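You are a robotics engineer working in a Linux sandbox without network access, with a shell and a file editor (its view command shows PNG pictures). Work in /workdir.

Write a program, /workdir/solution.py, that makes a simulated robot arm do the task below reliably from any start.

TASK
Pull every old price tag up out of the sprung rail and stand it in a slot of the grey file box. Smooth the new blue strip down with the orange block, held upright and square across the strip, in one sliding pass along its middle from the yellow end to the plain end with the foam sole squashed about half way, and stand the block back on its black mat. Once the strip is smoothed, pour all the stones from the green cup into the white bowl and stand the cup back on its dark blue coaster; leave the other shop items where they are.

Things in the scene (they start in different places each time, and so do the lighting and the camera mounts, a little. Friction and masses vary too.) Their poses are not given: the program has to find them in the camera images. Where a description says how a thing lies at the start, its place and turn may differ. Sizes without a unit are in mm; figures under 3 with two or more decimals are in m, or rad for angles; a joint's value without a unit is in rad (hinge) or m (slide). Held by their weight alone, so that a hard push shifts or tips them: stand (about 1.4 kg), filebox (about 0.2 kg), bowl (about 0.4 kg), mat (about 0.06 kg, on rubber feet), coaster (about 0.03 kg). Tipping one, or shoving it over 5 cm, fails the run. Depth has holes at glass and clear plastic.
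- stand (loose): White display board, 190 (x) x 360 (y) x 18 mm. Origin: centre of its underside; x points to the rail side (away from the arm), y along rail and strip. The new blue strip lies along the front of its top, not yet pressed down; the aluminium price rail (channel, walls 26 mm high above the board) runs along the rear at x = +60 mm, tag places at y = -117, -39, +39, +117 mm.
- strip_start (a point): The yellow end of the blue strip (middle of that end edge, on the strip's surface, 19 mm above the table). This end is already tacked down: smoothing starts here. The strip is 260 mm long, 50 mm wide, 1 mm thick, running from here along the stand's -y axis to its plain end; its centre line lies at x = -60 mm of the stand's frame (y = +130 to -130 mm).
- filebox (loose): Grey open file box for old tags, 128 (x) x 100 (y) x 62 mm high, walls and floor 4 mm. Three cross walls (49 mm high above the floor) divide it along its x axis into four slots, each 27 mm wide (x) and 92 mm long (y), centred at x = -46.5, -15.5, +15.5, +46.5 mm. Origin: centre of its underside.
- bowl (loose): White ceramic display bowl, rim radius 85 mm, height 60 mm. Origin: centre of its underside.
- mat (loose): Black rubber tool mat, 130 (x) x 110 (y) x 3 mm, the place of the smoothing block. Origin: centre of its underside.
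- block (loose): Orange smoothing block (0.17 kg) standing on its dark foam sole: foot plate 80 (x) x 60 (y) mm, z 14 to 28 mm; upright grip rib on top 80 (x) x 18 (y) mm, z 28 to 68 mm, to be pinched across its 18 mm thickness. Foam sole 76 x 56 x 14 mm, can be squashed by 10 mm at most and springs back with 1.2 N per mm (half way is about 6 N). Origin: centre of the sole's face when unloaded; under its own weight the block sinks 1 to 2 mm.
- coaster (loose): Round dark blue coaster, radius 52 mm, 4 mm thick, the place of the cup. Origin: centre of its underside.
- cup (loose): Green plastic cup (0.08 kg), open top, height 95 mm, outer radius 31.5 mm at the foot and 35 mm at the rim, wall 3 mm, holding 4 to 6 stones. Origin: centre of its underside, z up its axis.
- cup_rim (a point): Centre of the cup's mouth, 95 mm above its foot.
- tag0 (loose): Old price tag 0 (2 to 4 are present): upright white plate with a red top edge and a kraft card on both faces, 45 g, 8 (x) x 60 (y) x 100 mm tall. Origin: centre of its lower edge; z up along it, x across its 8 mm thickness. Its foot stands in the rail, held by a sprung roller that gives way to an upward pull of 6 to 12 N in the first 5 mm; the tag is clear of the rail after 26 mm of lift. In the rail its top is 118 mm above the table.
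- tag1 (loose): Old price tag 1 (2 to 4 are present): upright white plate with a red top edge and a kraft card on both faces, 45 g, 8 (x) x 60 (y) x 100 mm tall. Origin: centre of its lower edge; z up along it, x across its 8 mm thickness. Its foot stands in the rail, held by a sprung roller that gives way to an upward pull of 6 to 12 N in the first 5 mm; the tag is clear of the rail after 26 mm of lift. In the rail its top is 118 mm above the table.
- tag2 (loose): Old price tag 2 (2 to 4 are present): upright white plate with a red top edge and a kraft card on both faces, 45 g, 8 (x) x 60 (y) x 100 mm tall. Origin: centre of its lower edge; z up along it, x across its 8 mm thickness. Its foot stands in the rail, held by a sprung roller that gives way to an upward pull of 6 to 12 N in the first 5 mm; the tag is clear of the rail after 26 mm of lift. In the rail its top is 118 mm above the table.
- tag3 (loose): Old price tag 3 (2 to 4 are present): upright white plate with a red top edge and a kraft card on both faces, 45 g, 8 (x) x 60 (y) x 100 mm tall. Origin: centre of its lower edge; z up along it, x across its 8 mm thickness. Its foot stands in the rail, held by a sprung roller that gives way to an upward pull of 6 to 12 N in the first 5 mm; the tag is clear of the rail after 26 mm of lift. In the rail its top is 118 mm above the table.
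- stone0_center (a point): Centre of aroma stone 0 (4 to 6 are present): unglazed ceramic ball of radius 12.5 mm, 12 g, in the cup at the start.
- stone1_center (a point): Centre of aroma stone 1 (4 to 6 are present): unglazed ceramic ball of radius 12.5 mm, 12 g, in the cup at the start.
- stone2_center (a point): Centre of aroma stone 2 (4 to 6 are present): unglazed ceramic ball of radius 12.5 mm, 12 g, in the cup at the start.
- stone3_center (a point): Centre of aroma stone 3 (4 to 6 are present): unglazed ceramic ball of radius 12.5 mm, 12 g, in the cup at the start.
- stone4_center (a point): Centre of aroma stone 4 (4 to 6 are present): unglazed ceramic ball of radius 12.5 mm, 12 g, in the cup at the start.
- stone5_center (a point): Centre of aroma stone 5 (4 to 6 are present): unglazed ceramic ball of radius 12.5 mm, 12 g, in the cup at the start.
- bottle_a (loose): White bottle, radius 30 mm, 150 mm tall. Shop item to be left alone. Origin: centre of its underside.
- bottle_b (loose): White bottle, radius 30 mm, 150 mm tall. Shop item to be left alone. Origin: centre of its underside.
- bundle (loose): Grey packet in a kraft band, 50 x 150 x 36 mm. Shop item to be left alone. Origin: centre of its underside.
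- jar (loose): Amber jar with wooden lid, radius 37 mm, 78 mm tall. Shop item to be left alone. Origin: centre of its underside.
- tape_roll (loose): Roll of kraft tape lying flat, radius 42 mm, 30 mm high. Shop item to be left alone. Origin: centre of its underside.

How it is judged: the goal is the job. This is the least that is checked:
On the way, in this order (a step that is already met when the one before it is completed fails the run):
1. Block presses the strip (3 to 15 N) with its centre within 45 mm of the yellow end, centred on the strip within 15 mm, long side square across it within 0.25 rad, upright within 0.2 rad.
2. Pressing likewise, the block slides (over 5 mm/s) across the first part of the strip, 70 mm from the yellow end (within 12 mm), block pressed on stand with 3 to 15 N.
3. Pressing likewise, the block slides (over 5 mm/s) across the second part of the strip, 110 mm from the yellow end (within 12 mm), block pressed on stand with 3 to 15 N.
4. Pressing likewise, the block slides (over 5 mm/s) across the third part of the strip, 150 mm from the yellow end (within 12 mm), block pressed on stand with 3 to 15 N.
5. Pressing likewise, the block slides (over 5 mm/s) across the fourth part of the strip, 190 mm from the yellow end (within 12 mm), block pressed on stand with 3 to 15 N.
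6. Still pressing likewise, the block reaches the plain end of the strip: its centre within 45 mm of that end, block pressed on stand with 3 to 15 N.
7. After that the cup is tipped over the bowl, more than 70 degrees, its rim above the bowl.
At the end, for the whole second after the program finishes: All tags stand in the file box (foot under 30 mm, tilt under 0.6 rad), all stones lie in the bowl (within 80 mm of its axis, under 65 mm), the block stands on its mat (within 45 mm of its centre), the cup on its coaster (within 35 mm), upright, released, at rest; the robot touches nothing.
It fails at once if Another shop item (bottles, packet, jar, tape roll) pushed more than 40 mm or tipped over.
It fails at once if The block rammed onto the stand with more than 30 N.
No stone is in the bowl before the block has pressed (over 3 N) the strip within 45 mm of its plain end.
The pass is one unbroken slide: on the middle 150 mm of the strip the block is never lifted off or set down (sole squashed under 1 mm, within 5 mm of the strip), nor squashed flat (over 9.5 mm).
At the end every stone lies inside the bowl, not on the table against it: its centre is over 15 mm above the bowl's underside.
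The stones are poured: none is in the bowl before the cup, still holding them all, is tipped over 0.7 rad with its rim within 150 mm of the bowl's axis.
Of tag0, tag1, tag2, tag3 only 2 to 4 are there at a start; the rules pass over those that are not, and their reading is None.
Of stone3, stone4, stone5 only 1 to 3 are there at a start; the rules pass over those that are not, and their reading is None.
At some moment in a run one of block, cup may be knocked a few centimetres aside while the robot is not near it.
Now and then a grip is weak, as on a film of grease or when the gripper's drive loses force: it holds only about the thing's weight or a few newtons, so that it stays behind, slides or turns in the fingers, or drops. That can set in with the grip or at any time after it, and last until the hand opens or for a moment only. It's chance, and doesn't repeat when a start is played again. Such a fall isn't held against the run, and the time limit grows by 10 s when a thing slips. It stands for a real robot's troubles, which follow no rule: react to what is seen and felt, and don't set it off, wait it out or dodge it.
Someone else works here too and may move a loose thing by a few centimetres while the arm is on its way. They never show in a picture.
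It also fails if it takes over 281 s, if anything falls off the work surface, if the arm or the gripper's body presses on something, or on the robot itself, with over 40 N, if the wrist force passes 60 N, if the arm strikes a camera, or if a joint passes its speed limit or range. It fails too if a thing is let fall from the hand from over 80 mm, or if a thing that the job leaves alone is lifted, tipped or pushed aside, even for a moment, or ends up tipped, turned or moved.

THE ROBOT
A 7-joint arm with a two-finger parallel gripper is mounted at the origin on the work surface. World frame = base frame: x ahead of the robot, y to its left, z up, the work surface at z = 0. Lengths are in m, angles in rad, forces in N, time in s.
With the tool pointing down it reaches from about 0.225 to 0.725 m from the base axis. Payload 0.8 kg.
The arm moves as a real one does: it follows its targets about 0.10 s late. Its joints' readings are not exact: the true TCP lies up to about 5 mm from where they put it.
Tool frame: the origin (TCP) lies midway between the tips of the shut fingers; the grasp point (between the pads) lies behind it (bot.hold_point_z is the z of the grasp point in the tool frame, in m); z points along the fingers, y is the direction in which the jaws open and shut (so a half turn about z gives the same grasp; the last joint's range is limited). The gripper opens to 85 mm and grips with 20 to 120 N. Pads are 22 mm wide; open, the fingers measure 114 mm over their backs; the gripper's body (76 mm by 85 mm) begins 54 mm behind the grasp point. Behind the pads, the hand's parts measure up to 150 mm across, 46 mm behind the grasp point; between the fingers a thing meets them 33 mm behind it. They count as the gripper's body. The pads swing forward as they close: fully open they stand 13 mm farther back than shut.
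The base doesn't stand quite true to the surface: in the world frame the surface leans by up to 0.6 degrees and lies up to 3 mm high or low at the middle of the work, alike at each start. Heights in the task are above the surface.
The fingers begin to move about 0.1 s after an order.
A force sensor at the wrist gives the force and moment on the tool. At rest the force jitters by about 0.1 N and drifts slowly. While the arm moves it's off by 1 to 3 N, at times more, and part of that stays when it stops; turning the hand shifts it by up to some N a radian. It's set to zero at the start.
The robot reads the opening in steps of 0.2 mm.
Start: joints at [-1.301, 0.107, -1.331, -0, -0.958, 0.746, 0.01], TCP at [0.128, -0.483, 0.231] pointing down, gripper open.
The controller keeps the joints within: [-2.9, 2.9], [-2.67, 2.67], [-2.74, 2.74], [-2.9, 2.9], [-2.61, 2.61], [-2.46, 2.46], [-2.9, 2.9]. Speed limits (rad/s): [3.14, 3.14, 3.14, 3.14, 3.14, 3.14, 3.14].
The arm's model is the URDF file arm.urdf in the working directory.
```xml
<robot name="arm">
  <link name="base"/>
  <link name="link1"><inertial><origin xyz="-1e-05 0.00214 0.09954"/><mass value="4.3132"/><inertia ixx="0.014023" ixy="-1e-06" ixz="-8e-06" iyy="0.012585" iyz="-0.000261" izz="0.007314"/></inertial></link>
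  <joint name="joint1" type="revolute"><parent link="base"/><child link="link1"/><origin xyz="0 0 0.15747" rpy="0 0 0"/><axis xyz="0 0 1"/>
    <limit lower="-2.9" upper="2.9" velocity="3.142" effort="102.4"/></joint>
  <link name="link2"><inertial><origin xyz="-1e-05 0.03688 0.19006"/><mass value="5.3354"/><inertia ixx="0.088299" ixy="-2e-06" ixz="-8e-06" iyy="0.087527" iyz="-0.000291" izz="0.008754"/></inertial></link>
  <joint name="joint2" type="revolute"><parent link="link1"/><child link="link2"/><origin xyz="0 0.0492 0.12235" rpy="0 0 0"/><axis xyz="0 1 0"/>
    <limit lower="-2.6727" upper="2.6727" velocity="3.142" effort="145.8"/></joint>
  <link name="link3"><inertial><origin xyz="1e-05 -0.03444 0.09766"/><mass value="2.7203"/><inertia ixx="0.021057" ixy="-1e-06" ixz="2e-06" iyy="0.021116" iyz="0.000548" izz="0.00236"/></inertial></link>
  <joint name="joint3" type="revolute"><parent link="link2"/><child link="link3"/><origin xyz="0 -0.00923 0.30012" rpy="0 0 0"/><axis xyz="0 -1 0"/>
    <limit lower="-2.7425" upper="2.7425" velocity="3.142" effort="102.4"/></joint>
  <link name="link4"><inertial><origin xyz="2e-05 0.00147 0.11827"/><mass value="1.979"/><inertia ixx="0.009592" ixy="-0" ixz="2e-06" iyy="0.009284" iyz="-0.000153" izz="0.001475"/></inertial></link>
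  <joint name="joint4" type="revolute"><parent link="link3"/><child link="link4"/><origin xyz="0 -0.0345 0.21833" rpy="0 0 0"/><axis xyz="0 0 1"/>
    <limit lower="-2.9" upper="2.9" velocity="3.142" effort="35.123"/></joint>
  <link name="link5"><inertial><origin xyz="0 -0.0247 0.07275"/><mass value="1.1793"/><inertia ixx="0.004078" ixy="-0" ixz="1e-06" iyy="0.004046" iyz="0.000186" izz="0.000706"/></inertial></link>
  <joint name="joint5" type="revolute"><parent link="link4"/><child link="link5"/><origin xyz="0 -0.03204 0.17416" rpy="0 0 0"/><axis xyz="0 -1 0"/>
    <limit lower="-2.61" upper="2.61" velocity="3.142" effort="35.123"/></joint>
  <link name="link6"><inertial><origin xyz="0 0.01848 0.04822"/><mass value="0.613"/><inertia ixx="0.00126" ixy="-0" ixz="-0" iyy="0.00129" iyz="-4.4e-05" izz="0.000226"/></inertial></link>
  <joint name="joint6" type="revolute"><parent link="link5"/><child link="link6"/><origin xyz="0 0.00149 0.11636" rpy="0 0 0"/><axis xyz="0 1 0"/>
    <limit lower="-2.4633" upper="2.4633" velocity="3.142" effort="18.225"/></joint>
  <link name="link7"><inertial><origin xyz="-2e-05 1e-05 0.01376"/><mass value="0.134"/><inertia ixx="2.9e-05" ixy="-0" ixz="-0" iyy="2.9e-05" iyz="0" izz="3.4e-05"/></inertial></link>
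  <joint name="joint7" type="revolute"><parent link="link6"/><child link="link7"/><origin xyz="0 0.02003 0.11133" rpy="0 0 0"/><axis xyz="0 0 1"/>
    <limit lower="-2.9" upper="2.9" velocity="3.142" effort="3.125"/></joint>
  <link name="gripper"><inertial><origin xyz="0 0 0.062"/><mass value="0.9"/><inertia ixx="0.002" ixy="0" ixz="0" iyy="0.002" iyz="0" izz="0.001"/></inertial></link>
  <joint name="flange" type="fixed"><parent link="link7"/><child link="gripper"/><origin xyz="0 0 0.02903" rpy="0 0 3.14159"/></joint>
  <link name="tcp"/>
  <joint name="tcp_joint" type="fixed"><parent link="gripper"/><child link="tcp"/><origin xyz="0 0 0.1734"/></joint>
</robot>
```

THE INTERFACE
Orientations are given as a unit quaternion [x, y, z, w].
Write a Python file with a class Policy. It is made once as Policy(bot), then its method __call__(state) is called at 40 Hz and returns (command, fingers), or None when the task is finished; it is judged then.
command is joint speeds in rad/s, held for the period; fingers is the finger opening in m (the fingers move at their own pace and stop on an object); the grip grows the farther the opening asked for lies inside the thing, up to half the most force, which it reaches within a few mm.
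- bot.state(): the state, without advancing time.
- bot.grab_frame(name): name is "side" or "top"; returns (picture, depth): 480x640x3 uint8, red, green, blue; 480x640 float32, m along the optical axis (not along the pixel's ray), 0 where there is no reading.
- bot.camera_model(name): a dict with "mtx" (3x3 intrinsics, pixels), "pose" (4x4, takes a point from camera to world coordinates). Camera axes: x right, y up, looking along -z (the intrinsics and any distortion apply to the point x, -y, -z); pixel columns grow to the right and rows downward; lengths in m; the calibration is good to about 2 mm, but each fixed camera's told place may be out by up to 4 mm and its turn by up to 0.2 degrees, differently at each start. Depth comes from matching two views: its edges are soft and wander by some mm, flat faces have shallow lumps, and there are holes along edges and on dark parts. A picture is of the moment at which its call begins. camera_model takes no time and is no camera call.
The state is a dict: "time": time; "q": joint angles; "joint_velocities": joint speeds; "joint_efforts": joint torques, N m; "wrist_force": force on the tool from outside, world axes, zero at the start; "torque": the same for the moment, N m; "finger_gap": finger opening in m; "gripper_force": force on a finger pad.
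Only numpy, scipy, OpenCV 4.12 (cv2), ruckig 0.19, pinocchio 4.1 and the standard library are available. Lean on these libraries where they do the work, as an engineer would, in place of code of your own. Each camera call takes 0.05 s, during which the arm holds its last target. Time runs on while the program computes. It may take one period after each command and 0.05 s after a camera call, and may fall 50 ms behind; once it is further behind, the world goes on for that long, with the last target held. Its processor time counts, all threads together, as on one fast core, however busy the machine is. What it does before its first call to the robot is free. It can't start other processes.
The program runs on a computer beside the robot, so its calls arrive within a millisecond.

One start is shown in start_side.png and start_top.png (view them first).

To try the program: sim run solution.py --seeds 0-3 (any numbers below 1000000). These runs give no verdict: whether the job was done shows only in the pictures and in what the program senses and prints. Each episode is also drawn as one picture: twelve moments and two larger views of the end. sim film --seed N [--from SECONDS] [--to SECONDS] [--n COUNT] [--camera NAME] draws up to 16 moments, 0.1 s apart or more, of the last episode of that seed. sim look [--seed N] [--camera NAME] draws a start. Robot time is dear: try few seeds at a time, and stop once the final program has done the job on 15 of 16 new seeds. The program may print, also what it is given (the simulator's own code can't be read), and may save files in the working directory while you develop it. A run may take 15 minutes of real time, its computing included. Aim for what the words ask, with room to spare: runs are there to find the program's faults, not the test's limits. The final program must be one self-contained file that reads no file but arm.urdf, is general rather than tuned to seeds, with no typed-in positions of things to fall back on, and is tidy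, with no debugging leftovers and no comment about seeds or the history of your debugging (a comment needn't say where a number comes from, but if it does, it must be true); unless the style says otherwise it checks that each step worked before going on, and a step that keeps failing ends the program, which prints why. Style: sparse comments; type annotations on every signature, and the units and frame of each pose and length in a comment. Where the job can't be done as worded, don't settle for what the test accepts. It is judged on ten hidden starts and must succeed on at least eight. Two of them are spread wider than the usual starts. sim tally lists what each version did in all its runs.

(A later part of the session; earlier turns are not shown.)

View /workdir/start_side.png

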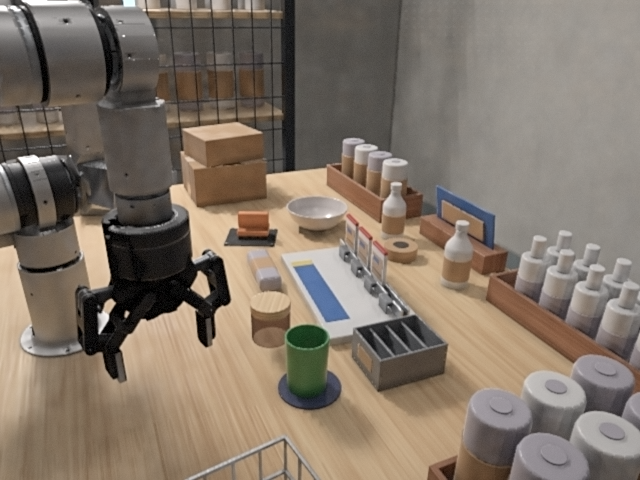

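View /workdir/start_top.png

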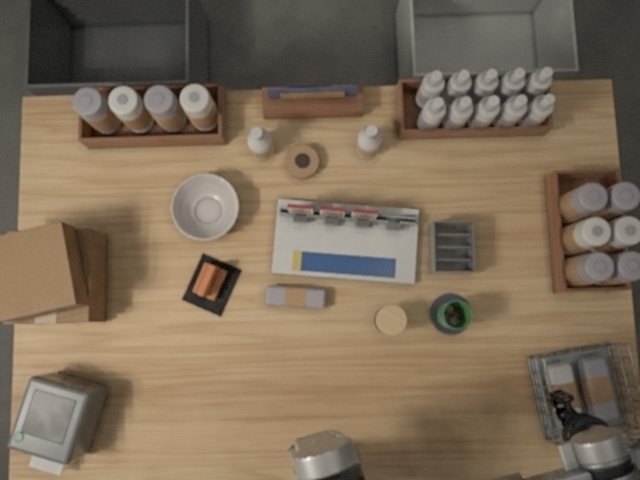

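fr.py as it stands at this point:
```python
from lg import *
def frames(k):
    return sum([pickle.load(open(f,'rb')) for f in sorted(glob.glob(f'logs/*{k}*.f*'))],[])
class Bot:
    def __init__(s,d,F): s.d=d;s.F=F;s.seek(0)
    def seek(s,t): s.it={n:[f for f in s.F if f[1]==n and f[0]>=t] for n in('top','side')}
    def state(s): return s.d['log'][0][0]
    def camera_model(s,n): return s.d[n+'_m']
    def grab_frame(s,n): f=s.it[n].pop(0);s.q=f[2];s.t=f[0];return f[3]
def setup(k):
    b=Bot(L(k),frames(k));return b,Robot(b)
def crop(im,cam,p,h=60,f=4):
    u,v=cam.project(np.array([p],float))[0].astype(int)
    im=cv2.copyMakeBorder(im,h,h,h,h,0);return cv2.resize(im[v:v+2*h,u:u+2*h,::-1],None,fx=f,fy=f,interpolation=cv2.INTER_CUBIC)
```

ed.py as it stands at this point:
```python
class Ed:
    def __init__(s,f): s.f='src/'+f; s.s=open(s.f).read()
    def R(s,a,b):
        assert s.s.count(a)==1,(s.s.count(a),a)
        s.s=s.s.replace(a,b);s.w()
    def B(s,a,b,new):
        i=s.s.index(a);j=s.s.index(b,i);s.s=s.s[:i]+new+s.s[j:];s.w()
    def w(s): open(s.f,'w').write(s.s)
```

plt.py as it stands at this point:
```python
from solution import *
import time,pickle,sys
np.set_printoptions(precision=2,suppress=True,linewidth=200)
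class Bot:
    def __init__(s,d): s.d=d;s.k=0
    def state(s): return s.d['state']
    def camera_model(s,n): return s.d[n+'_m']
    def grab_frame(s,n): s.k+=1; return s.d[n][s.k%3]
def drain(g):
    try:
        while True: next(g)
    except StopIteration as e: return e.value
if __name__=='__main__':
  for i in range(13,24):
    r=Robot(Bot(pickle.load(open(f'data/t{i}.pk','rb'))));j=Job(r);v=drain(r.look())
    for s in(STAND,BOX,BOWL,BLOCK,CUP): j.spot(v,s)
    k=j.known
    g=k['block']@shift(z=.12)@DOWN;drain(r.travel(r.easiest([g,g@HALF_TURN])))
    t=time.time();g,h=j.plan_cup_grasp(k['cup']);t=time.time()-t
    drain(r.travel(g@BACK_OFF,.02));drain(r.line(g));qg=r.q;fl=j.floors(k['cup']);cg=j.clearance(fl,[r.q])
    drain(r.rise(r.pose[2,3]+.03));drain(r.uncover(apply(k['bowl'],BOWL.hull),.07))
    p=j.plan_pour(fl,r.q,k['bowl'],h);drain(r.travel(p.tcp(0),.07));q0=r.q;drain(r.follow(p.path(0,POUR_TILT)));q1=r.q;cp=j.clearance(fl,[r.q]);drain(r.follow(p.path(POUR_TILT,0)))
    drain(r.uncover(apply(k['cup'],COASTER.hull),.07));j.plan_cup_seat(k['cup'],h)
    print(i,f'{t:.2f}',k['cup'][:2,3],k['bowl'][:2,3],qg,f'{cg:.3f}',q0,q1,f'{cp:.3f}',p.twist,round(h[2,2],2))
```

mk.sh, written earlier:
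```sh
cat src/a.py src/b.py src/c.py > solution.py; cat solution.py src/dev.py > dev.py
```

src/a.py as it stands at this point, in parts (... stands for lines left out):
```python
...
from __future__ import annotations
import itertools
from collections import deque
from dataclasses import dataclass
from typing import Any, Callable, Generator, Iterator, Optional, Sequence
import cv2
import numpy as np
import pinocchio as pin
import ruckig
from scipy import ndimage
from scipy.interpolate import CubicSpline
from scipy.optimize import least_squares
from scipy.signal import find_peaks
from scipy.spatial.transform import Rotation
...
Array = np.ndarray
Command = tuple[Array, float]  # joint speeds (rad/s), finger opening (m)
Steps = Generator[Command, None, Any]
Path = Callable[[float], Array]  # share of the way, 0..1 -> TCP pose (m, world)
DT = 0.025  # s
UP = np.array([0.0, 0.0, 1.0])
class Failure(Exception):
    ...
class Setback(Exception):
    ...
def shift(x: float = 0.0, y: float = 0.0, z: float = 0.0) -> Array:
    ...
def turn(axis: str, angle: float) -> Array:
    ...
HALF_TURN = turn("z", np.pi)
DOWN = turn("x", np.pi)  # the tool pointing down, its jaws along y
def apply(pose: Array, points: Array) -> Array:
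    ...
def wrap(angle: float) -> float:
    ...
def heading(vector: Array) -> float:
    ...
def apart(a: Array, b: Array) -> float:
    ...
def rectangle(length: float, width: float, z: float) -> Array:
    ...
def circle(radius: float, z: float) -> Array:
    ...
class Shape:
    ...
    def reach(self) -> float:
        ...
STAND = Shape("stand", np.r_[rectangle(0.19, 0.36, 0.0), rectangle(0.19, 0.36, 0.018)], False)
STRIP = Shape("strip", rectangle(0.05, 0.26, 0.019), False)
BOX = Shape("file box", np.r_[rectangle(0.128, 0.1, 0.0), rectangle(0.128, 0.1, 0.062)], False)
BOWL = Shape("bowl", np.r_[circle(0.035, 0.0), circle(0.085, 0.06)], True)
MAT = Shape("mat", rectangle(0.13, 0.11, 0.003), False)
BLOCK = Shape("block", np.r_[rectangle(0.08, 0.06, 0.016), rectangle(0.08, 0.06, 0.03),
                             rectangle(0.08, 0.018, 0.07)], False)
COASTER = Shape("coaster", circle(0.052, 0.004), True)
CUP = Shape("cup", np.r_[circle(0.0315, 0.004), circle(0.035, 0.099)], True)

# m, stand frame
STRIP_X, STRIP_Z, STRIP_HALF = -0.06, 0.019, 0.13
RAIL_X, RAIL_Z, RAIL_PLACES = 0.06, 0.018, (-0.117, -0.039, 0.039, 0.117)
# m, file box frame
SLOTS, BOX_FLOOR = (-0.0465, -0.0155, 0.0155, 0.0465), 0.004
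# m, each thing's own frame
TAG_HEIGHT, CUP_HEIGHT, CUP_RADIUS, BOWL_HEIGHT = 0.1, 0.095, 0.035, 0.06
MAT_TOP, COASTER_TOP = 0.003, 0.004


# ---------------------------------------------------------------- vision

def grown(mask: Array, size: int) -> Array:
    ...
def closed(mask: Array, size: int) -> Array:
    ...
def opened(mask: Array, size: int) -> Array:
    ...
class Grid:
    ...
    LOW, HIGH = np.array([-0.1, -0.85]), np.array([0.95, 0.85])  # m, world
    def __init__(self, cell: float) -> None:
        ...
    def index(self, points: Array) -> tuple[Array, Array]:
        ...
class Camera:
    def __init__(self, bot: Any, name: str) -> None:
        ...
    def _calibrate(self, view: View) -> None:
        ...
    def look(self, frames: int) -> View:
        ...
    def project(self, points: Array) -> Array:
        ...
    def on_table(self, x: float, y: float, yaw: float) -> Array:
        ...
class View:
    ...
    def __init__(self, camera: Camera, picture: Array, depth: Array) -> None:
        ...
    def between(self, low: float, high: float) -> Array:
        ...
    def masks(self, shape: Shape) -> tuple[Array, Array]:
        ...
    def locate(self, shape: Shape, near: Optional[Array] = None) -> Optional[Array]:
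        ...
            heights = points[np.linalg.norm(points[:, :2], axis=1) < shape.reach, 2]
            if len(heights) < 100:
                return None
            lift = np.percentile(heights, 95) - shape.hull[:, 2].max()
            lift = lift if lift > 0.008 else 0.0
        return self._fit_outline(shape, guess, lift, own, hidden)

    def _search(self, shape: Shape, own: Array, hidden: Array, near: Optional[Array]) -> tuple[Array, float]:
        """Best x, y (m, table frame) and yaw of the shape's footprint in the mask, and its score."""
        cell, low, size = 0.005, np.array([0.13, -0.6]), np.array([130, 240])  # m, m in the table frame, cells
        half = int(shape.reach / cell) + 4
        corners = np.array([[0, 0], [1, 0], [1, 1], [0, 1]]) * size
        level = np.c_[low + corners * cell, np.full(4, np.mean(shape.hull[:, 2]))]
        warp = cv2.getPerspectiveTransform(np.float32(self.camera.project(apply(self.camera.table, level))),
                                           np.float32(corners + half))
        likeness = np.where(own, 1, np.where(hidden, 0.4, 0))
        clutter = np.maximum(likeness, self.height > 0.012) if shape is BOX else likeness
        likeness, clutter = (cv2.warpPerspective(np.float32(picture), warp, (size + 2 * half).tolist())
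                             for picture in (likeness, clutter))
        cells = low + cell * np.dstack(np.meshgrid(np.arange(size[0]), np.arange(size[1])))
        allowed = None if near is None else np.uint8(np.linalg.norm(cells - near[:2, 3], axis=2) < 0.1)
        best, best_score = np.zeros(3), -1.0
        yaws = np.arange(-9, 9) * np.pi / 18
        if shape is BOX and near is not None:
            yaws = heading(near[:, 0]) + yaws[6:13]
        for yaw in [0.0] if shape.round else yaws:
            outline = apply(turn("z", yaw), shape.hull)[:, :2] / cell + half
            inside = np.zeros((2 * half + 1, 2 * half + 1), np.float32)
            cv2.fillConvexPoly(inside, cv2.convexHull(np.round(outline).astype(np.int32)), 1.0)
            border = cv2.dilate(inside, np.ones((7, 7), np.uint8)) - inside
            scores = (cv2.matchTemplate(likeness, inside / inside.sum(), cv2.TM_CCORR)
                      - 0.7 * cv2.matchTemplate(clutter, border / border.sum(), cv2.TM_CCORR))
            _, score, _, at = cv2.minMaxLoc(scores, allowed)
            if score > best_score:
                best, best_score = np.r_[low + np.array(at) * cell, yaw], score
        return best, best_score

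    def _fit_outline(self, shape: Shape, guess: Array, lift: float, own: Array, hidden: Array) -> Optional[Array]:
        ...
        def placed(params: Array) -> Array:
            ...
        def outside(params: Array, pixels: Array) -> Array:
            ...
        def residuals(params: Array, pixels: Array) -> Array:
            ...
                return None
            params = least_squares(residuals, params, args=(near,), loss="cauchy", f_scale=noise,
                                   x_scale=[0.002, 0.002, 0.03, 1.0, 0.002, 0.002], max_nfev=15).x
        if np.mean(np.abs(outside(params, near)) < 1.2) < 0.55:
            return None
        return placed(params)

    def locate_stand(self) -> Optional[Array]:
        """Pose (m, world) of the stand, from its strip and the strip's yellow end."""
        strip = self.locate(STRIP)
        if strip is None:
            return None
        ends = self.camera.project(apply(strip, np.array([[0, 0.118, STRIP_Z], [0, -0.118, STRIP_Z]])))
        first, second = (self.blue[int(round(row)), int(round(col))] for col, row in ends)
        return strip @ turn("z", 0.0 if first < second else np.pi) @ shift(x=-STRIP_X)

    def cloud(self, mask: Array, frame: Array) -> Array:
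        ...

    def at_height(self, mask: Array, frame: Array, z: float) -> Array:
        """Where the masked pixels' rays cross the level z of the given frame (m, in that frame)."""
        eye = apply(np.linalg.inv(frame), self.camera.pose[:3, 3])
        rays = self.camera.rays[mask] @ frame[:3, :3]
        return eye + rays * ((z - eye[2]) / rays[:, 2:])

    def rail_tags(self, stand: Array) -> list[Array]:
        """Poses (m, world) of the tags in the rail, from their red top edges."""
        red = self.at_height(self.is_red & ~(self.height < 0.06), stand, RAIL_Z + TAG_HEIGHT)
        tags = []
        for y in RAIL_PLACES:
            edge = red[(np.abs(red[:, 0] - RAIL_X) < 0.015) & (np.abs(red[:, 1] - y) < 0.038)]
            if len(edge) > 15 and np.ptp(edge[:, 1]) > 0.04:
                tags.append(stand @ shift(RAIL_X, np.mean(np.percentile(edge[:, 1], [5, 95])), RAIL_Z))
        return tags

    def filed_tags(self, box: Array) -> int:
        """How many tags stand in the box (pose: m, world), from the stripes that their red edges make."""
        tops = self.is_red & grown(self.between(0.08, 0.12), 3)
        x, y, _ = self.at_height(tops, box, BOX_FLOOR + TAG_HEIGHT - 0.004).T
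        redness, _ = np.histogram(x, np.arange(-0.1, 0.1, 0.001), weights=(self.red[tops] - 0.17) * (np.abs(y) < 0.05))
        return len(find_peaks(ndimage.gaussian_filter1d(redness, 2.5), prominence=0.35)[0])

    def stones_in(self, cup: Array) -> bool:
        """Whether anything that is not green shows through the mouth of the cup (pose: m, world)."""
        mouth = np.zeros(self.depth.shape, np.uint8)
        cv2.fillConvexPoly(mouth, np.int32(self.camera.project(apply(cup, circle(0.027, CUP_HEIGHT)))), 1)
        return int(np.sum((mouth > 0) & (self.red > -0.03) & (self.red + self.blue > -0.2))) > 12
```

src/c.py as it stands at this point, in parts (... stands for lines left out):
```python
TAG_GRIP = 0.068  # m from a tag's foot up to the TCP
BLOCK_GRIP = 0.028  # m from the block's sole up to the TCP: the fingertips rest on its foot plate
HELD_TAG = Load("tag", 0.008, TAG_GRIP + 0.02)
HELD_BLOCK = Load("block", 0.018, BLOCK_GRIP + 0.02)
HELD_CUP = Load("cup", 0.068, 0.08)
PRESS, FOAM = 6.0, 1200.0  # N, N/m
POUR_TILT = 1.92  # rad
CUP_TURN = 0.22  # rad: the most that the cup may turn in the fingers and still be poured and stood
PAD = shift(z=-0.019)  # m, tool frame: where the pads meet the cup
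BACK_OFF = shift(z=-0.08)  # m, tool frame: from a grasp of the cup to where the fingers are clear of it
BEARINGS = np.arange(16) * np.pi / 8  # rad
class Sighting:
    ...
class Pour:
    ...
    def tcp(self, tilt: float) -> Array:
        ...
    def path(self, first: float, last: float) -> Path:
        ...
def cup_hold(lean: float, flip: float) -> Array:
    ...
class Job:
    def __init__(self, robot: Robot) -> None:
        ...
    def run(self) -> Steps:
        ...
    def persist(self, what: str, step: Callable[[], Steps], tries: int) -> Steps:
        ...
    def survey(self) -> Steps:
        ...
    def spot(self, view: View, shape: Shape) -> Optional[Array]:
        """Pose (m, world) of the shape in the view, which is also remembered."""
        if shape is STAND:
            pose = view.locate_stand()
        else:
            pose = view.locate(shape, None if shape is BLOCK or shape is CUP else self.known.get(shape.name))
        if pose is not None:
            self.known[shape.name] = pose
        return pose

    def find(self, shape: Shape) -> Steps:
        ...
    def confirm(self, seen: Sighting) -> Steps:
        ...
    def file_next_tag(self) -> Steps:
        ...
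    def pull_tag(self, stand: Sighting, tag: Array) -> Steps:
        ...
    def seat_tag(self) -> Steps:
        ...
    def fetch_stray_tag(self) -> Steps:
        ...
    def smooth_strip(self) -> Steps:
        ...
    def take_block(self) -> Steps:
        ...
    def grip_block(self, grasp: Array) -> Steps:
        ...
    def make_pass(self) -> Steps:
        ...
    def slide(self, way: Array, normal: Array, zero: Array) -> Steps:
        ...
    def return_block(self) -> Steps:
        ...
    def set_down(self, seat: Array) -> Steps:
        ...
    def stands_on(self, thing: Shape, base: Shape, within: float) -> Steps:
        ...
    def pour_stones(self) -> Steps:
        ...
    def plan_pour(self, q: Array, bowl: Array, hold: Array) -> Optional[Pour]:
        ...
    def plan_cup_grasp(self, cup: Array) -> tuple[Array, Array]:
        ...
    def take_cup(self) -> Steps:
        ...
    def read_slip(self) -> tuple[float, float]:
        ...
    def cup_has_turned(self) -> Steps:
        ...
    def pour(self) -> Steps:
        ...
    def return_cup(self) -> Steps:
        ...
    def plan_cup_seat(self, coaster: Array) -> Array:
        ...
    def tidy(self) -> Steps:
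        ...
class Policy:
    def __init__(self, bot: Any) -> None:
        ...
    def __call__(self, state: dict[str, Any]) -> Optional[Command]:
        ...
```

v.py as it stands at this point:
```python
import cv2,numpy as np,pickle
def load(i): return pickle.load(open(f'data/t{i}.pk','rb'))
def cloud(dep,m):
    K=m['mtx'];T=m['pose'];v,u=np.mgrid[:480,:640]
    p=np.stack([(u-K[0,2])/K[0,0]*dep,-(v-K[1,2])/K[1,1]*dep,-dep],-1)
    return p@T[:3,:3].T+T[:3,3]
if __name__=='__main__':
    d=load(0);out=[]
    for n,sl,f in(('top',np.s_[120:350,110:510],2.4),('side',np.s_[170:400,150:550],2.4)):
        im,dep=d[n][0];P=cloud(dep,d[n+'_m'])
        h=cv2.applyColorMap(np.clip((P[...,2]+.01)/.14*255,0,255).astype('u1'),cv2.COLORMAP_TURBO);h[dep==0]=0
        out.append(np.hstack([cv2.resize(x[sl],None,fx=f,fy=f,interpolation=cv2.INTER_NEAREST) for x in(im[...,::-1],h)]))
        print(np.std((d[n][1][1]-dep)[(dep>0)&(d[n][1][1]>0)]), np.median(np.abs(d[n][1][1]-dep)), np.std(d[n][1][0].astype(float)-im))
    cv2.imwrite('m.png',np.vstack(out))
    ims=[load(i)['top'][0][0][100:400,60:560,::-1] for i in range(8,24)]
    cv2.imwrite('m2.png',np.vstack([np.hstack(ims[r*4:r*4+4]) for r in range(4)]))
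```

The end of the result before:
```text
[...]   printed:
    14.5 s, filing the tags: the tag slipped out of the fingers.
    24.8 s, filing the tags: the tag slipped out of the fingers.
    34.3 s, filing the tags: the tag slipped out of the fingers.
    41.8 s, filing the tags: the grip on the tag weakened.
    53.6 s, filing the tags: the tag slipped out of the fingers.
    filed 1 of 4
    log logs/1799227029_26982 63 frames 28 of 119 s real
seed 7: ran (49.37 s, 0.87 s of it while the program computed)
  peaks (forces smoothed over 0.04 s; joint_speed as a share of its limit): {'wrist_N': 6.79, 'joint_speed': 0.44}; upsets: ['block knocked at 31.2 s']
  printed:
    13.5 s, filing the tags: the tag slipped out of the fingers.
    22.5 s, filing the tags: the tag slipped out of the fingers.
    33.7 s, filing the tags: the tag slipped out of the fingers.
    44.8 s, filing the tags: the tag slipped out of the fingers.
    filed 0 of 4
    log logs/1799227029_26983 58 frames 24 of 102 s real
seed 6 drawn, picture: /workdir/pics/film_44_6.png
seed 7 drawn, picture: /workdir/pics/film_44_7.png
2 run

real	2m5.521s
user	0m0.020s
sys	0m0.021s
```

```bash
cd /workdir; python3 - <<'E'
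from fr import *
rows=[]
for k in('26982','26983'):
    b,r=setup(k);F=[f for f in b.F if f[1]=='top'][-2:];S=[f for f in b.F if f[1]=='side'][-1]
    b.seek(F[0][0]);v=r.top.look(2);im=np.uint8(np.mean([f[3][0] for f in F],0))
    h=cv2.applyColorMap(np.clip((np.nan_to_num(v.height,nan=-1)+.005)/.08*255,0,255).astype('u1'),cv2.COLORMAP_TURBO);h[v.is_red]=255
    z=lambda x:cv2.resize(x[130:310,170:490],None,fx=3,fy=3,interpolation=cv2.INTER_CUBIC)
    rows.append(np.hstack([z(im[...,::-1]),z(h)]))
    rows.append(None);rows[-1]=cv2.resize(S[3][0][190:370,220:540,::-1],None,fx=3,fy=3,interpolation=cv2.INTER_CUBIC)
cv2.imwrite('m.png',np.vstack([rows[0],rows[2],np.hstack([rows[1],rows[3]])]))
E
```

View /workdir/m.png

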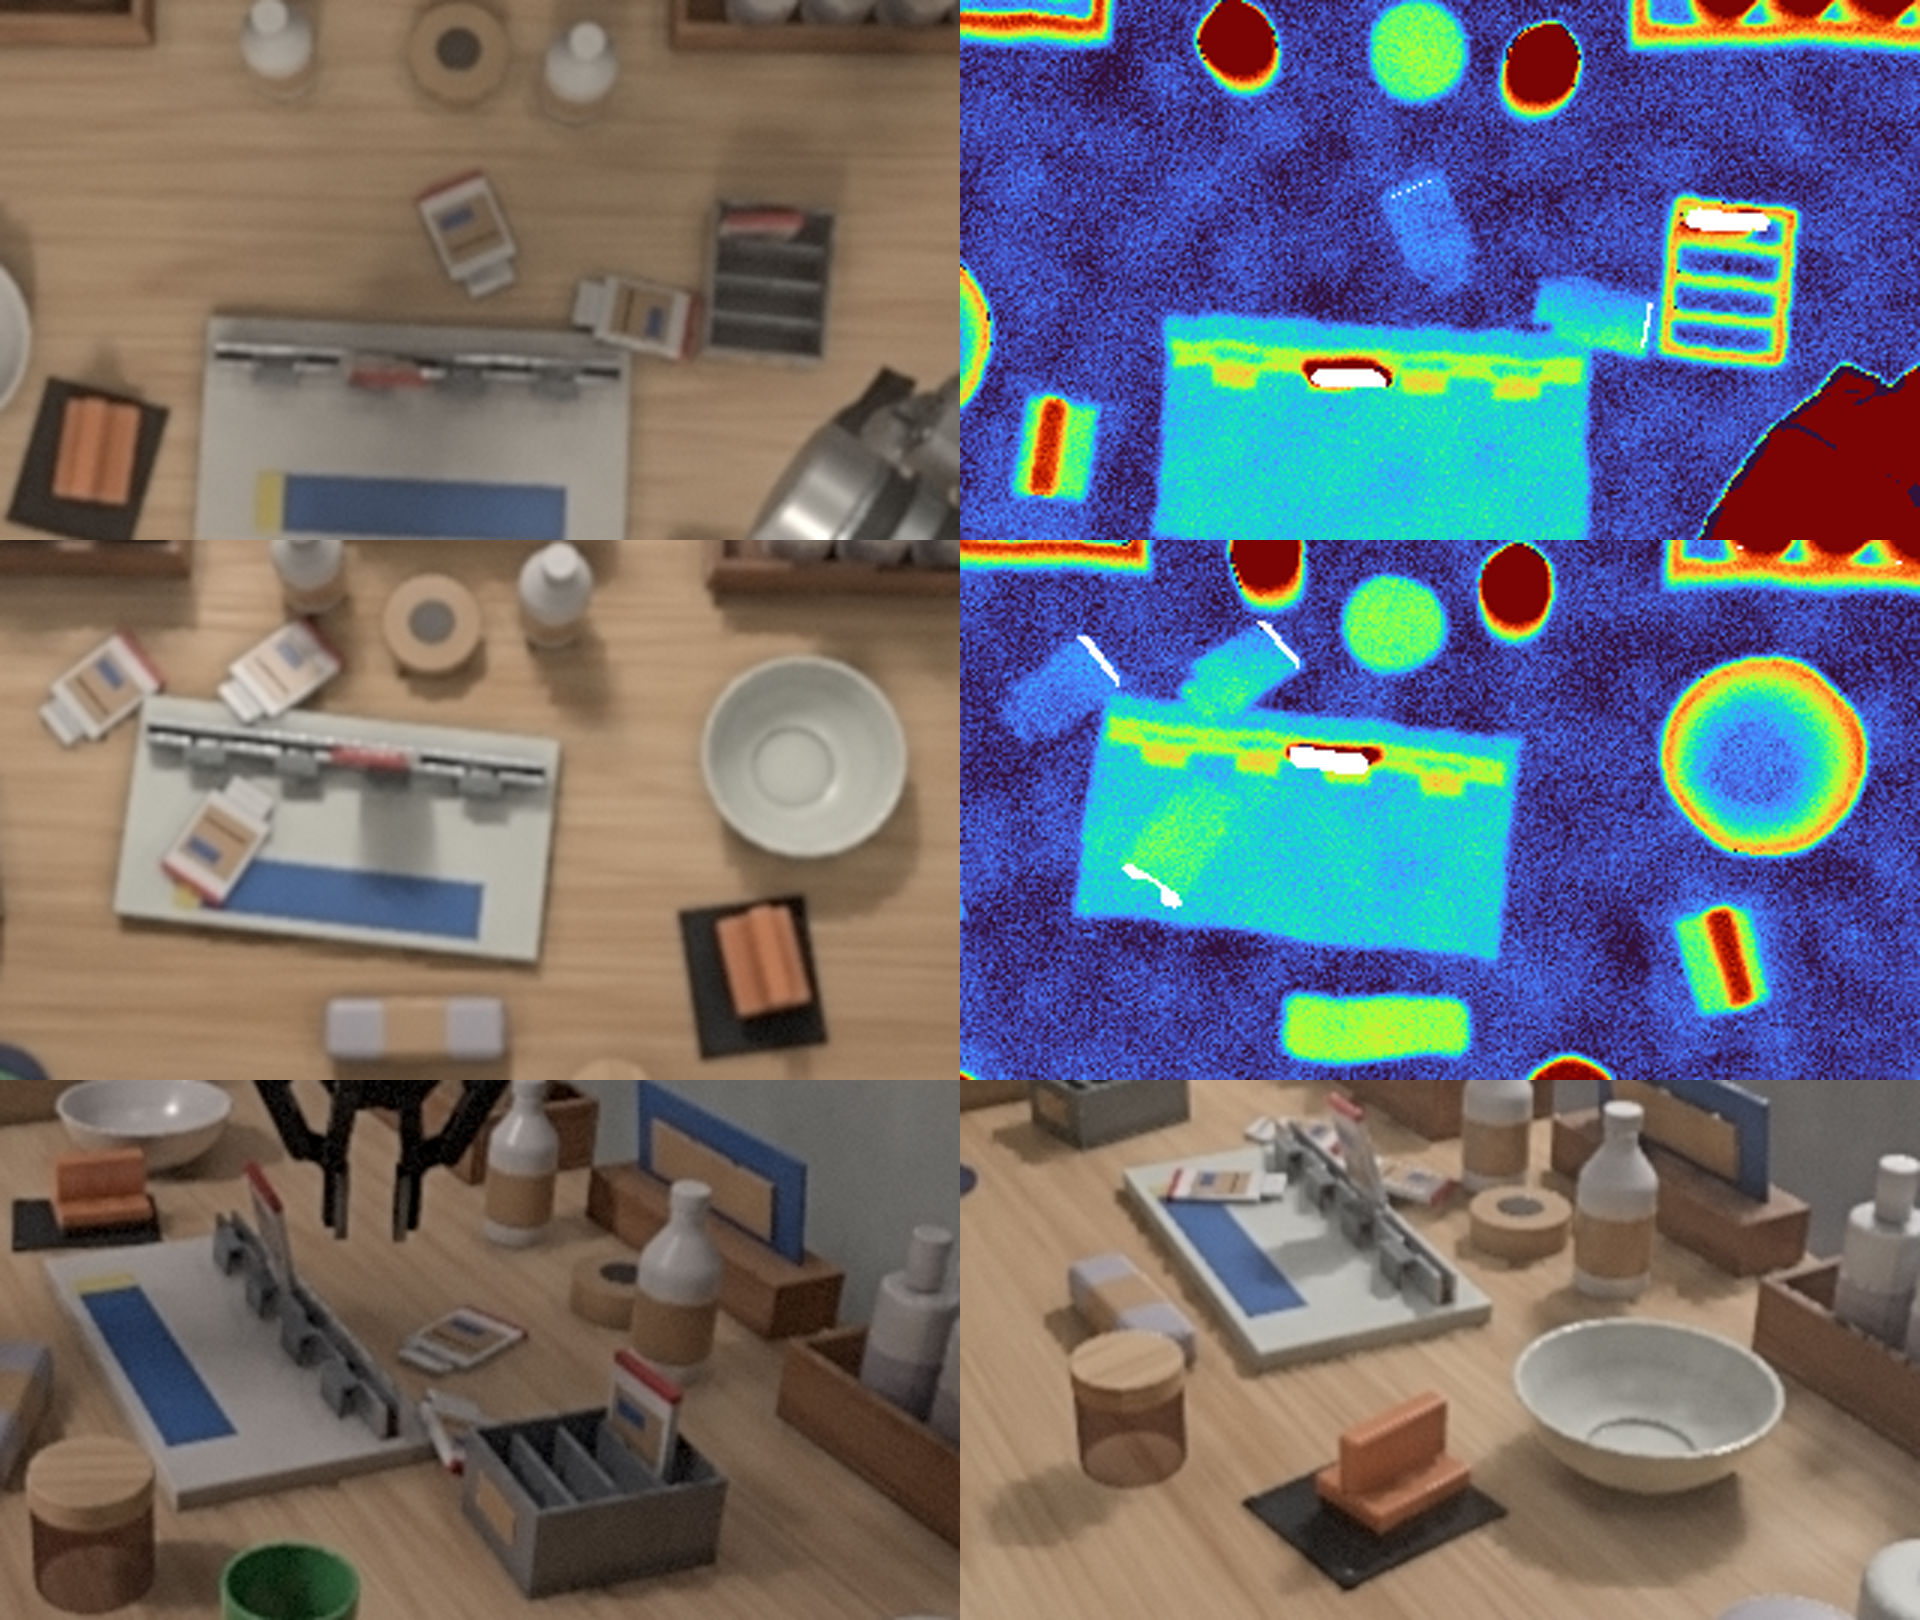

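```bash
cd /workdir; python3 - <<'E'
from ed import Ed
a=Ed('a.py');b=Ed('b.py');c=Ed('c.py')
a.B("    def locate_stand","    def cloud",'''    def locate_stand(self, near: Optional[Array]) -> Optional[Array]:
        """Pose (m, world) of the stand from its strip; an earlier pose or else the yellow end says which way round."""
        strip = self.locate(STRIP)
        if strip is None:
            return None
        ends = self.camera.project(apply(strip, np.array([[0, 0.118, STRIP_Z], [0, -0.118, STRIP_Z]])))
        first, second = (self.blue[int(round(row)), int(round(col))] for col, row in ends)
        right_way = first < second if near is None else strip[:3, 0] @ near[:3, 0] > 0
        return strip @ (np.eye(4) if right_way else HALF_TURN) @ shift(x=-STRIP_X)

''')
a.B("    def rail_tags","    def filed_tags",'''    def rail_tags(self, stand: Array) -> list[Array]:
        """Poses (m, world) of the tags in the rail, from their red top edges; stand is its pose (m, world)."""
        labels, count = ndimage.label(self.is_red & grown(self.between(0.09, 0.16), 3))
        tags = []
        for edge in (labels == label for label in range(1, count + 1)):
            if np.sum(edge & self.valid) < 25:
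                continue
            top = np.percentile(self.cloud(edge, stand)[:, 2], 90)
            seated = top < RAIL_Z + TAG_HEIGHT + 0.008  # one that has fallen back in rests on the roller
            top = RAIL_Z + TAG_HEIGHT if seated else top
            xs, ys, _ = self.at_height(edge, stand, top).T
            x, (first, last) = np.median(xs) - RAIL_X, np.percentile(ys, [3, 97])
            if abs(x) < 0.04 and max(-first, last) < 0.2 and last - first > 0.035:
                lean = 0.0 if seated and abs(x) < 0.007 else np.arcsin(x / TAG_HEIGHT)
                for y in np.linspace(first, last, 2 * max(1, round((last - first) / 0.07)) + 1)[1::2]:
                    tags.append(stand @ shift(RAIL_X, y, top - TAG_HEIGHT) @ turn("y", lean))
        return tags

    def lying_tag(self) -> Optional[Array]:
        """Pose (m, world) of a tag that lies on its face, its x axis upward; None if there is none."""
        cell, low, size = 0.0025, np.array([0.2, -0.6]), np.array([260, 480])  # m, m in the table frame, cells
        warp = self._plan_warp(0.015, low, cell, size)
        level = ~grown((self.height > 0.07) | self.is_orange, 3)
        redness, warmth = (cv2.warpPerspective(np.float32(picture), warp, size.tolist()) for picture in (
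            np.clip(self.red + 0.8 * self.blue, 0, 0.2) * level, np.clip(self.red - self.blue, 0, 0.3)))
        rows, cols = np.mgrid[-26:27, -26:27] * cell
        best, best_score = None, 0.04
        for yaw in np.arange(90) * np.pi / 45:
            along = cols * np.cos(yaw) + rows * np.sin(yaw) + TAG_HEIGHT / 2  # m from the foot
            across = np.abs(rows * np.cos(yaw) - cols * np.sin(yaw))
            band = (np.abs(along - 0.098) < 0.003) & (across < 0.03)
            beside = (np.abs(along - 0.098) < 0.012) & (across < 0.04) & ~band
            card = (np.abs(along - 0.048) < 0.012) & (across < 0.017)
            white = (np.abs(along - 0.056) < 0.033) & (np.abs(across - 0.027) < 0.002)
            white |= (np.abs(along - 0.015) < 0.011) & (across < 0.016)
            red, kraft = (cv2.filter2D(picture, -1, np.float32(plus / plus.sum() - minus / minus.sum()))
                          for picture, plus, minus in ((redness, band, beside), (warmth, card, white)))
            _, score, _, at = cv2.minMaxLoc(cv2.sqrt(np.maximum(red, 0) * np.maximum(kraft, 0)))
            if score > best_score:
                best, best_score = self.camera.on_table(*(low + np.array(at) * cell), yaw), score
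        print("lying", best_score)
        return None if best is None else self._settle_tag(best @ shift(z=0.015))

    def _settle_tag(self, seen: Array) -> Array:
        """Pose (m, world) of a lying tag whose face shows at seen (m, world; x towards its top), by its depth."""
        face = np.zeros(self.depth.shape, np.uint8)
        cv2.fillConvexPoly(face, np.int32(self.camera.project(apply(seen, rectangle(0.075, 0.04, 0.0)))), 1)
        x, y, z = self.cloud(face > 0, seen).T
        rise, roll, middle = np.linalg.lstsq(np.c_[x, y, np.ones(len(x))], z, rcond=None)[0]
        rise, roll = (np.arctan(slope) * (abs(slope) > 0.09) for slope in (rise, roll))
        eye = apply(np.linalg.inv(seen), self.camera.pose[:3, 3])
        centre = seen @ shift(*(eye * middle / eye[2])) @ turn("y", -rise) @ turn("x", roll)
        return centre @ turn("y", np.pi / 2) @ HALF_TURN @ shift(x=-TAG_THICKNESS / 2, z=-TAG_HEIGHT / 2)

''')
a.B("        corners = np.array([[0, 0]","        likeness = np.where","""        warp = self._plan_warp(np.mean(shape.hull[:, 2]), low - half * cell, cell, size + 2 * half)
""")
a.R("""    def _search(""",'''    def _plan_warp(self, height: float, low: Array, cell: float, size: Array) -> Array:
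        """Homography from the picture to a plan at a height (m), of size cells (m) from low (m, table frame)."""
        corners = np.array([[0, 0], [1, 0], [1, 1], [0, 1]]) * size
        pixels = self.camera.project(apply(self.camera.table, np.c_[low + corners * cell, np.full(4, height)]))
        return cv2.getPerspectiveTransform(np.float32(pixels), np.float32(corners))

    def _search(''')
a.R("RAIL_X, RAIL_Z, RAIL_PLACES = 0.06, 0.018, (-0.117, -0.039, 0.039, 0.117)","RAIL_X, RAIL_Z = 0.06, 0.018")
a.R("TAG_HEIGHT, CUP_HEIGHT, CUP_RADIUS, BOWL_HEIGHT = 0.1, 0.095, 0.035, 0.06","TAG_THICKNESS, TAG_WIDTH, TAG_HEIGHT = 0.008, 0.06, 0.1\nCUP_HEIGHT, CUP_RADIUS, BOWL_HEIGHT = 0.095, 0.035, 0.06")
c.R("view.locate_stand()","view.locate_stand(self.known.get(shape.name))")
E
sh mk.sh; cat > t5.py <<'E'
from fr import *
import plt,time
ims=[]
for k in('26982','26983'):
    b,r=setup(k);st=r.top.look(2).locate_stand(None);F=[f for f in b.F if f[1]=='top'][-2:]
    b.seek(F[0][0]);v=r.top.look(2);im=cv2.resize(F[0][3][0][...,::-1],None,fx=4,fy=4,interpolation=cv2.INTER_CUBIC)
    st=v.locate_stand(st);print([(np.linalg.inv(st)@t)[:3,[2,3]].T.round(3).tolist() for t in v.rail_tags(st)])
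    for i in range(4):
        t=time.time();p=v.lying_tag()
        if p is None: break
        print(time.time()-t,(np.linalg.inv(r.top.table)@p)[:3,[0,2,3]].T.round(3).tolist())
        u=r.top.project(apply(p,np.array([[.004,-.03,.022],[.004,-.03,.1],[.004,.03,.1],[.004,.03,.022],[.004,0,0]])))
        cv2.polylines(im,[np.int32((u*4+1.5)*16)],True,(0,255,255),1,cv2.LINE_AA,4)
        m=np.zeros((480,640),'u1');cv2.fillConvexPoly(m,np.int32(u),1);m=grown(m,7);v.red[m]=.15;v.blue[m]=-.18
    ims.append(im[520:1240,700:1900])
cv2.imwrite('m.png',np.vstack(ims))
for i in range(24):
    r=Robot(plt.Bot(pickle.load(open(f'data/t{i}.pk','rb'))));v=r.top.look(2);st=v.locate_stand(None)
    print(i,v.lying_tag() is None if i%2 else '',[(np.linalg.inv(st)@t)[[0,1,2],[2,3,3]].round(3).tolist() for t in v.rail_tags(st)])
E
python3 t5.py
```

View /workdir/m.png

```text
[[[-0.227, 0.0, 0.974], [0.06, 0.019, 0.029]]]
lying 0.09920170158147812
1.463836908340454 [[0.337, -0.059, 0.94], [-0.174, -0.985, 0.0], [0.585, -0.125, 0.012]]
lying 0.08824954181909561
1.5027945041656494 [[-0.0, 0.0, 1.0], [0.914, 0.407, 0.0], [0.591, -0.065, 0.003]]
lying 0.055210623890161514
1.513066053390503 [[0.0, 0.0, 1.0], [-0.035, -0.999, 0.0], [0.417, 0.177, 0.015]]
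lying 0.05505380779504776
1.3869202136993408 [[-0.086, -0.968, 0.235], [-0.621, -0.132, -0.773], [0.325, -0.505, 0.074]]
[[[-0.188, 0.0, 0.982], [0.06, -0.026, 0.018]]]
lying 0.13755589723587036
1.4525847434997559 [[0.0, 0.0, 1.0], [0.616, -0.788, 0.0], [0.669, 0.356, 0.002]]
lying 0.12142600119113922
1.5085718631744385 [[-0.0, -0.0, 1.0], [-0.883, 0.469, 0.0], [0.625, 0.173, 0.022]]
lying 0.10022499412298203
1.5496175289154053 [[0.075, 0.681, 0.729], [0.995, 0.0, -0.103], [0.29, 0.372, 0.038]]
lying 0.1051143929362297
1.4416964054107666 [[0.422, 0.206, 0.883], [0.438, -0.899, 0.0], [0.321, 0.423, 0.036]]
0  [[-0.0, 0.115, 0.018], [-0.0, 0.038, 0.018], [-0.0, -0.04, 0.018]]
lying 0.0999046266078949
1 False [[-0.0, 0.115, 0.018], [-0.0, 0.038, 0.018], [-0.0, -0.039, 0.018]]
2  [[-0.0, -0.117, 0.018], [-0.0, -0.039, 0.018], [-0.0, 0.036, 0.018], [-0.0, 0.114, 0.018]]
lying 0.09278260171413422
3 False [[-0.0, 0.037, 0.018], [-0.0, -0.04, 0.018], [-0.0, -0.117, 0.018], [-0.0, 0.115, 0.018]]
4  [[0.0, 0.116, 0.018], [0.0, 0.038, 0.018], [0.0, -0.04, 0.018], [0.0, -0.117, 0.018]]
lying 0.08191738277673721
5 False [[-0.0, 0.116, 0.018], [-0.0, 0.038, 0.018], [-0.0, -0.039, 0.018], [-0.0, -0.118, 0.018]]
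6  [[0.0, 0.038, 0.018], [0.0, -0.119, 0.018]]
lying 0.09795495867729187
7 False [[0.0, 0.115, 0.018], [0.0, 0.038, 0.018], [0.0, -0.04, 0.018], [0.0, -0.118, 0.018]]
8  [[0.0, -0.04, 0.018], [0.0, 0.117, 0.018]]
lying 0.07293196022510529
9 False [[-0.0, -0.117, 0.018], [-0.0, -0.04, 0.018], [-0.0, 0.116, 0.018]]
10  [[-0.0, 0.115, 0.018], [-0.0, 0.037, 0.018], [-0.0, -0.041, 0.018], [-0.0, -0.118, 0.018]]
lying 0.07916373759508133
11 False [[-0.0, 0.116, 0.018], [-0.0, 0.037, 0.018], [-0.0, -0.118, 0.018]]
12  [[0.0, 0.115, 0.018], [0.0, -0.117, 0.018]]
lying 0.09061788022518158
13 False [[0.0, 0.037, 0.018], [0.0, -0.04, 0.018], [0.0, -0.118, 0.018]]
14  [[0.0, -0.115, 0.018], [0.0, -0.038, 0.018], [0.0, 0.039, 0.018], [0.0, 0.117, 0.018]]
lying 0.076231449842453
15 False [[-0.0, 0.114, 0.018], [-0.0, 0.038, 0.018]]
16  [[0.0, 0.115, 0.018], [0.0, -0.04, 0.018]]
lying 0.10152873396873474
17 False [[0.0, 0.115, 0.018], [0.0, 0.037, 0.018], [0.0, -0.12, 0.018]]
18  [[-0.0, 0.115, 0.018], [-0.0, 0.038, 0.018], [-0.0, -0.041, 0.018], [-0.0, -0.118, 0.018]]
lying 0.1059526726603508
19 False [[-0.0, 0.116, 0.018], [-0.0, -0.041, 0.018]]
20  [[-0.0, 0.037, 0.018], [-0.0, -0.041, 0.018]]
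lying 0.08980733901262283
21 False [[0.0, 0.115, 0.018], [0.0, 0.038, 0.018], [0.0, -0.04, 0.018], [0.0, -0.118, 0.018]]
22  [[-0.0, 0.038, 0.018], [-0.0, -0.04, 0.018], [-0.0, -0.118, 0.018]]
lying 0.10623321682214737
23 False [[-0.0, -0.116, 0.018], [-0.0, 0.038, 0.018], [-0.0, 0.115, 0.018]]
```

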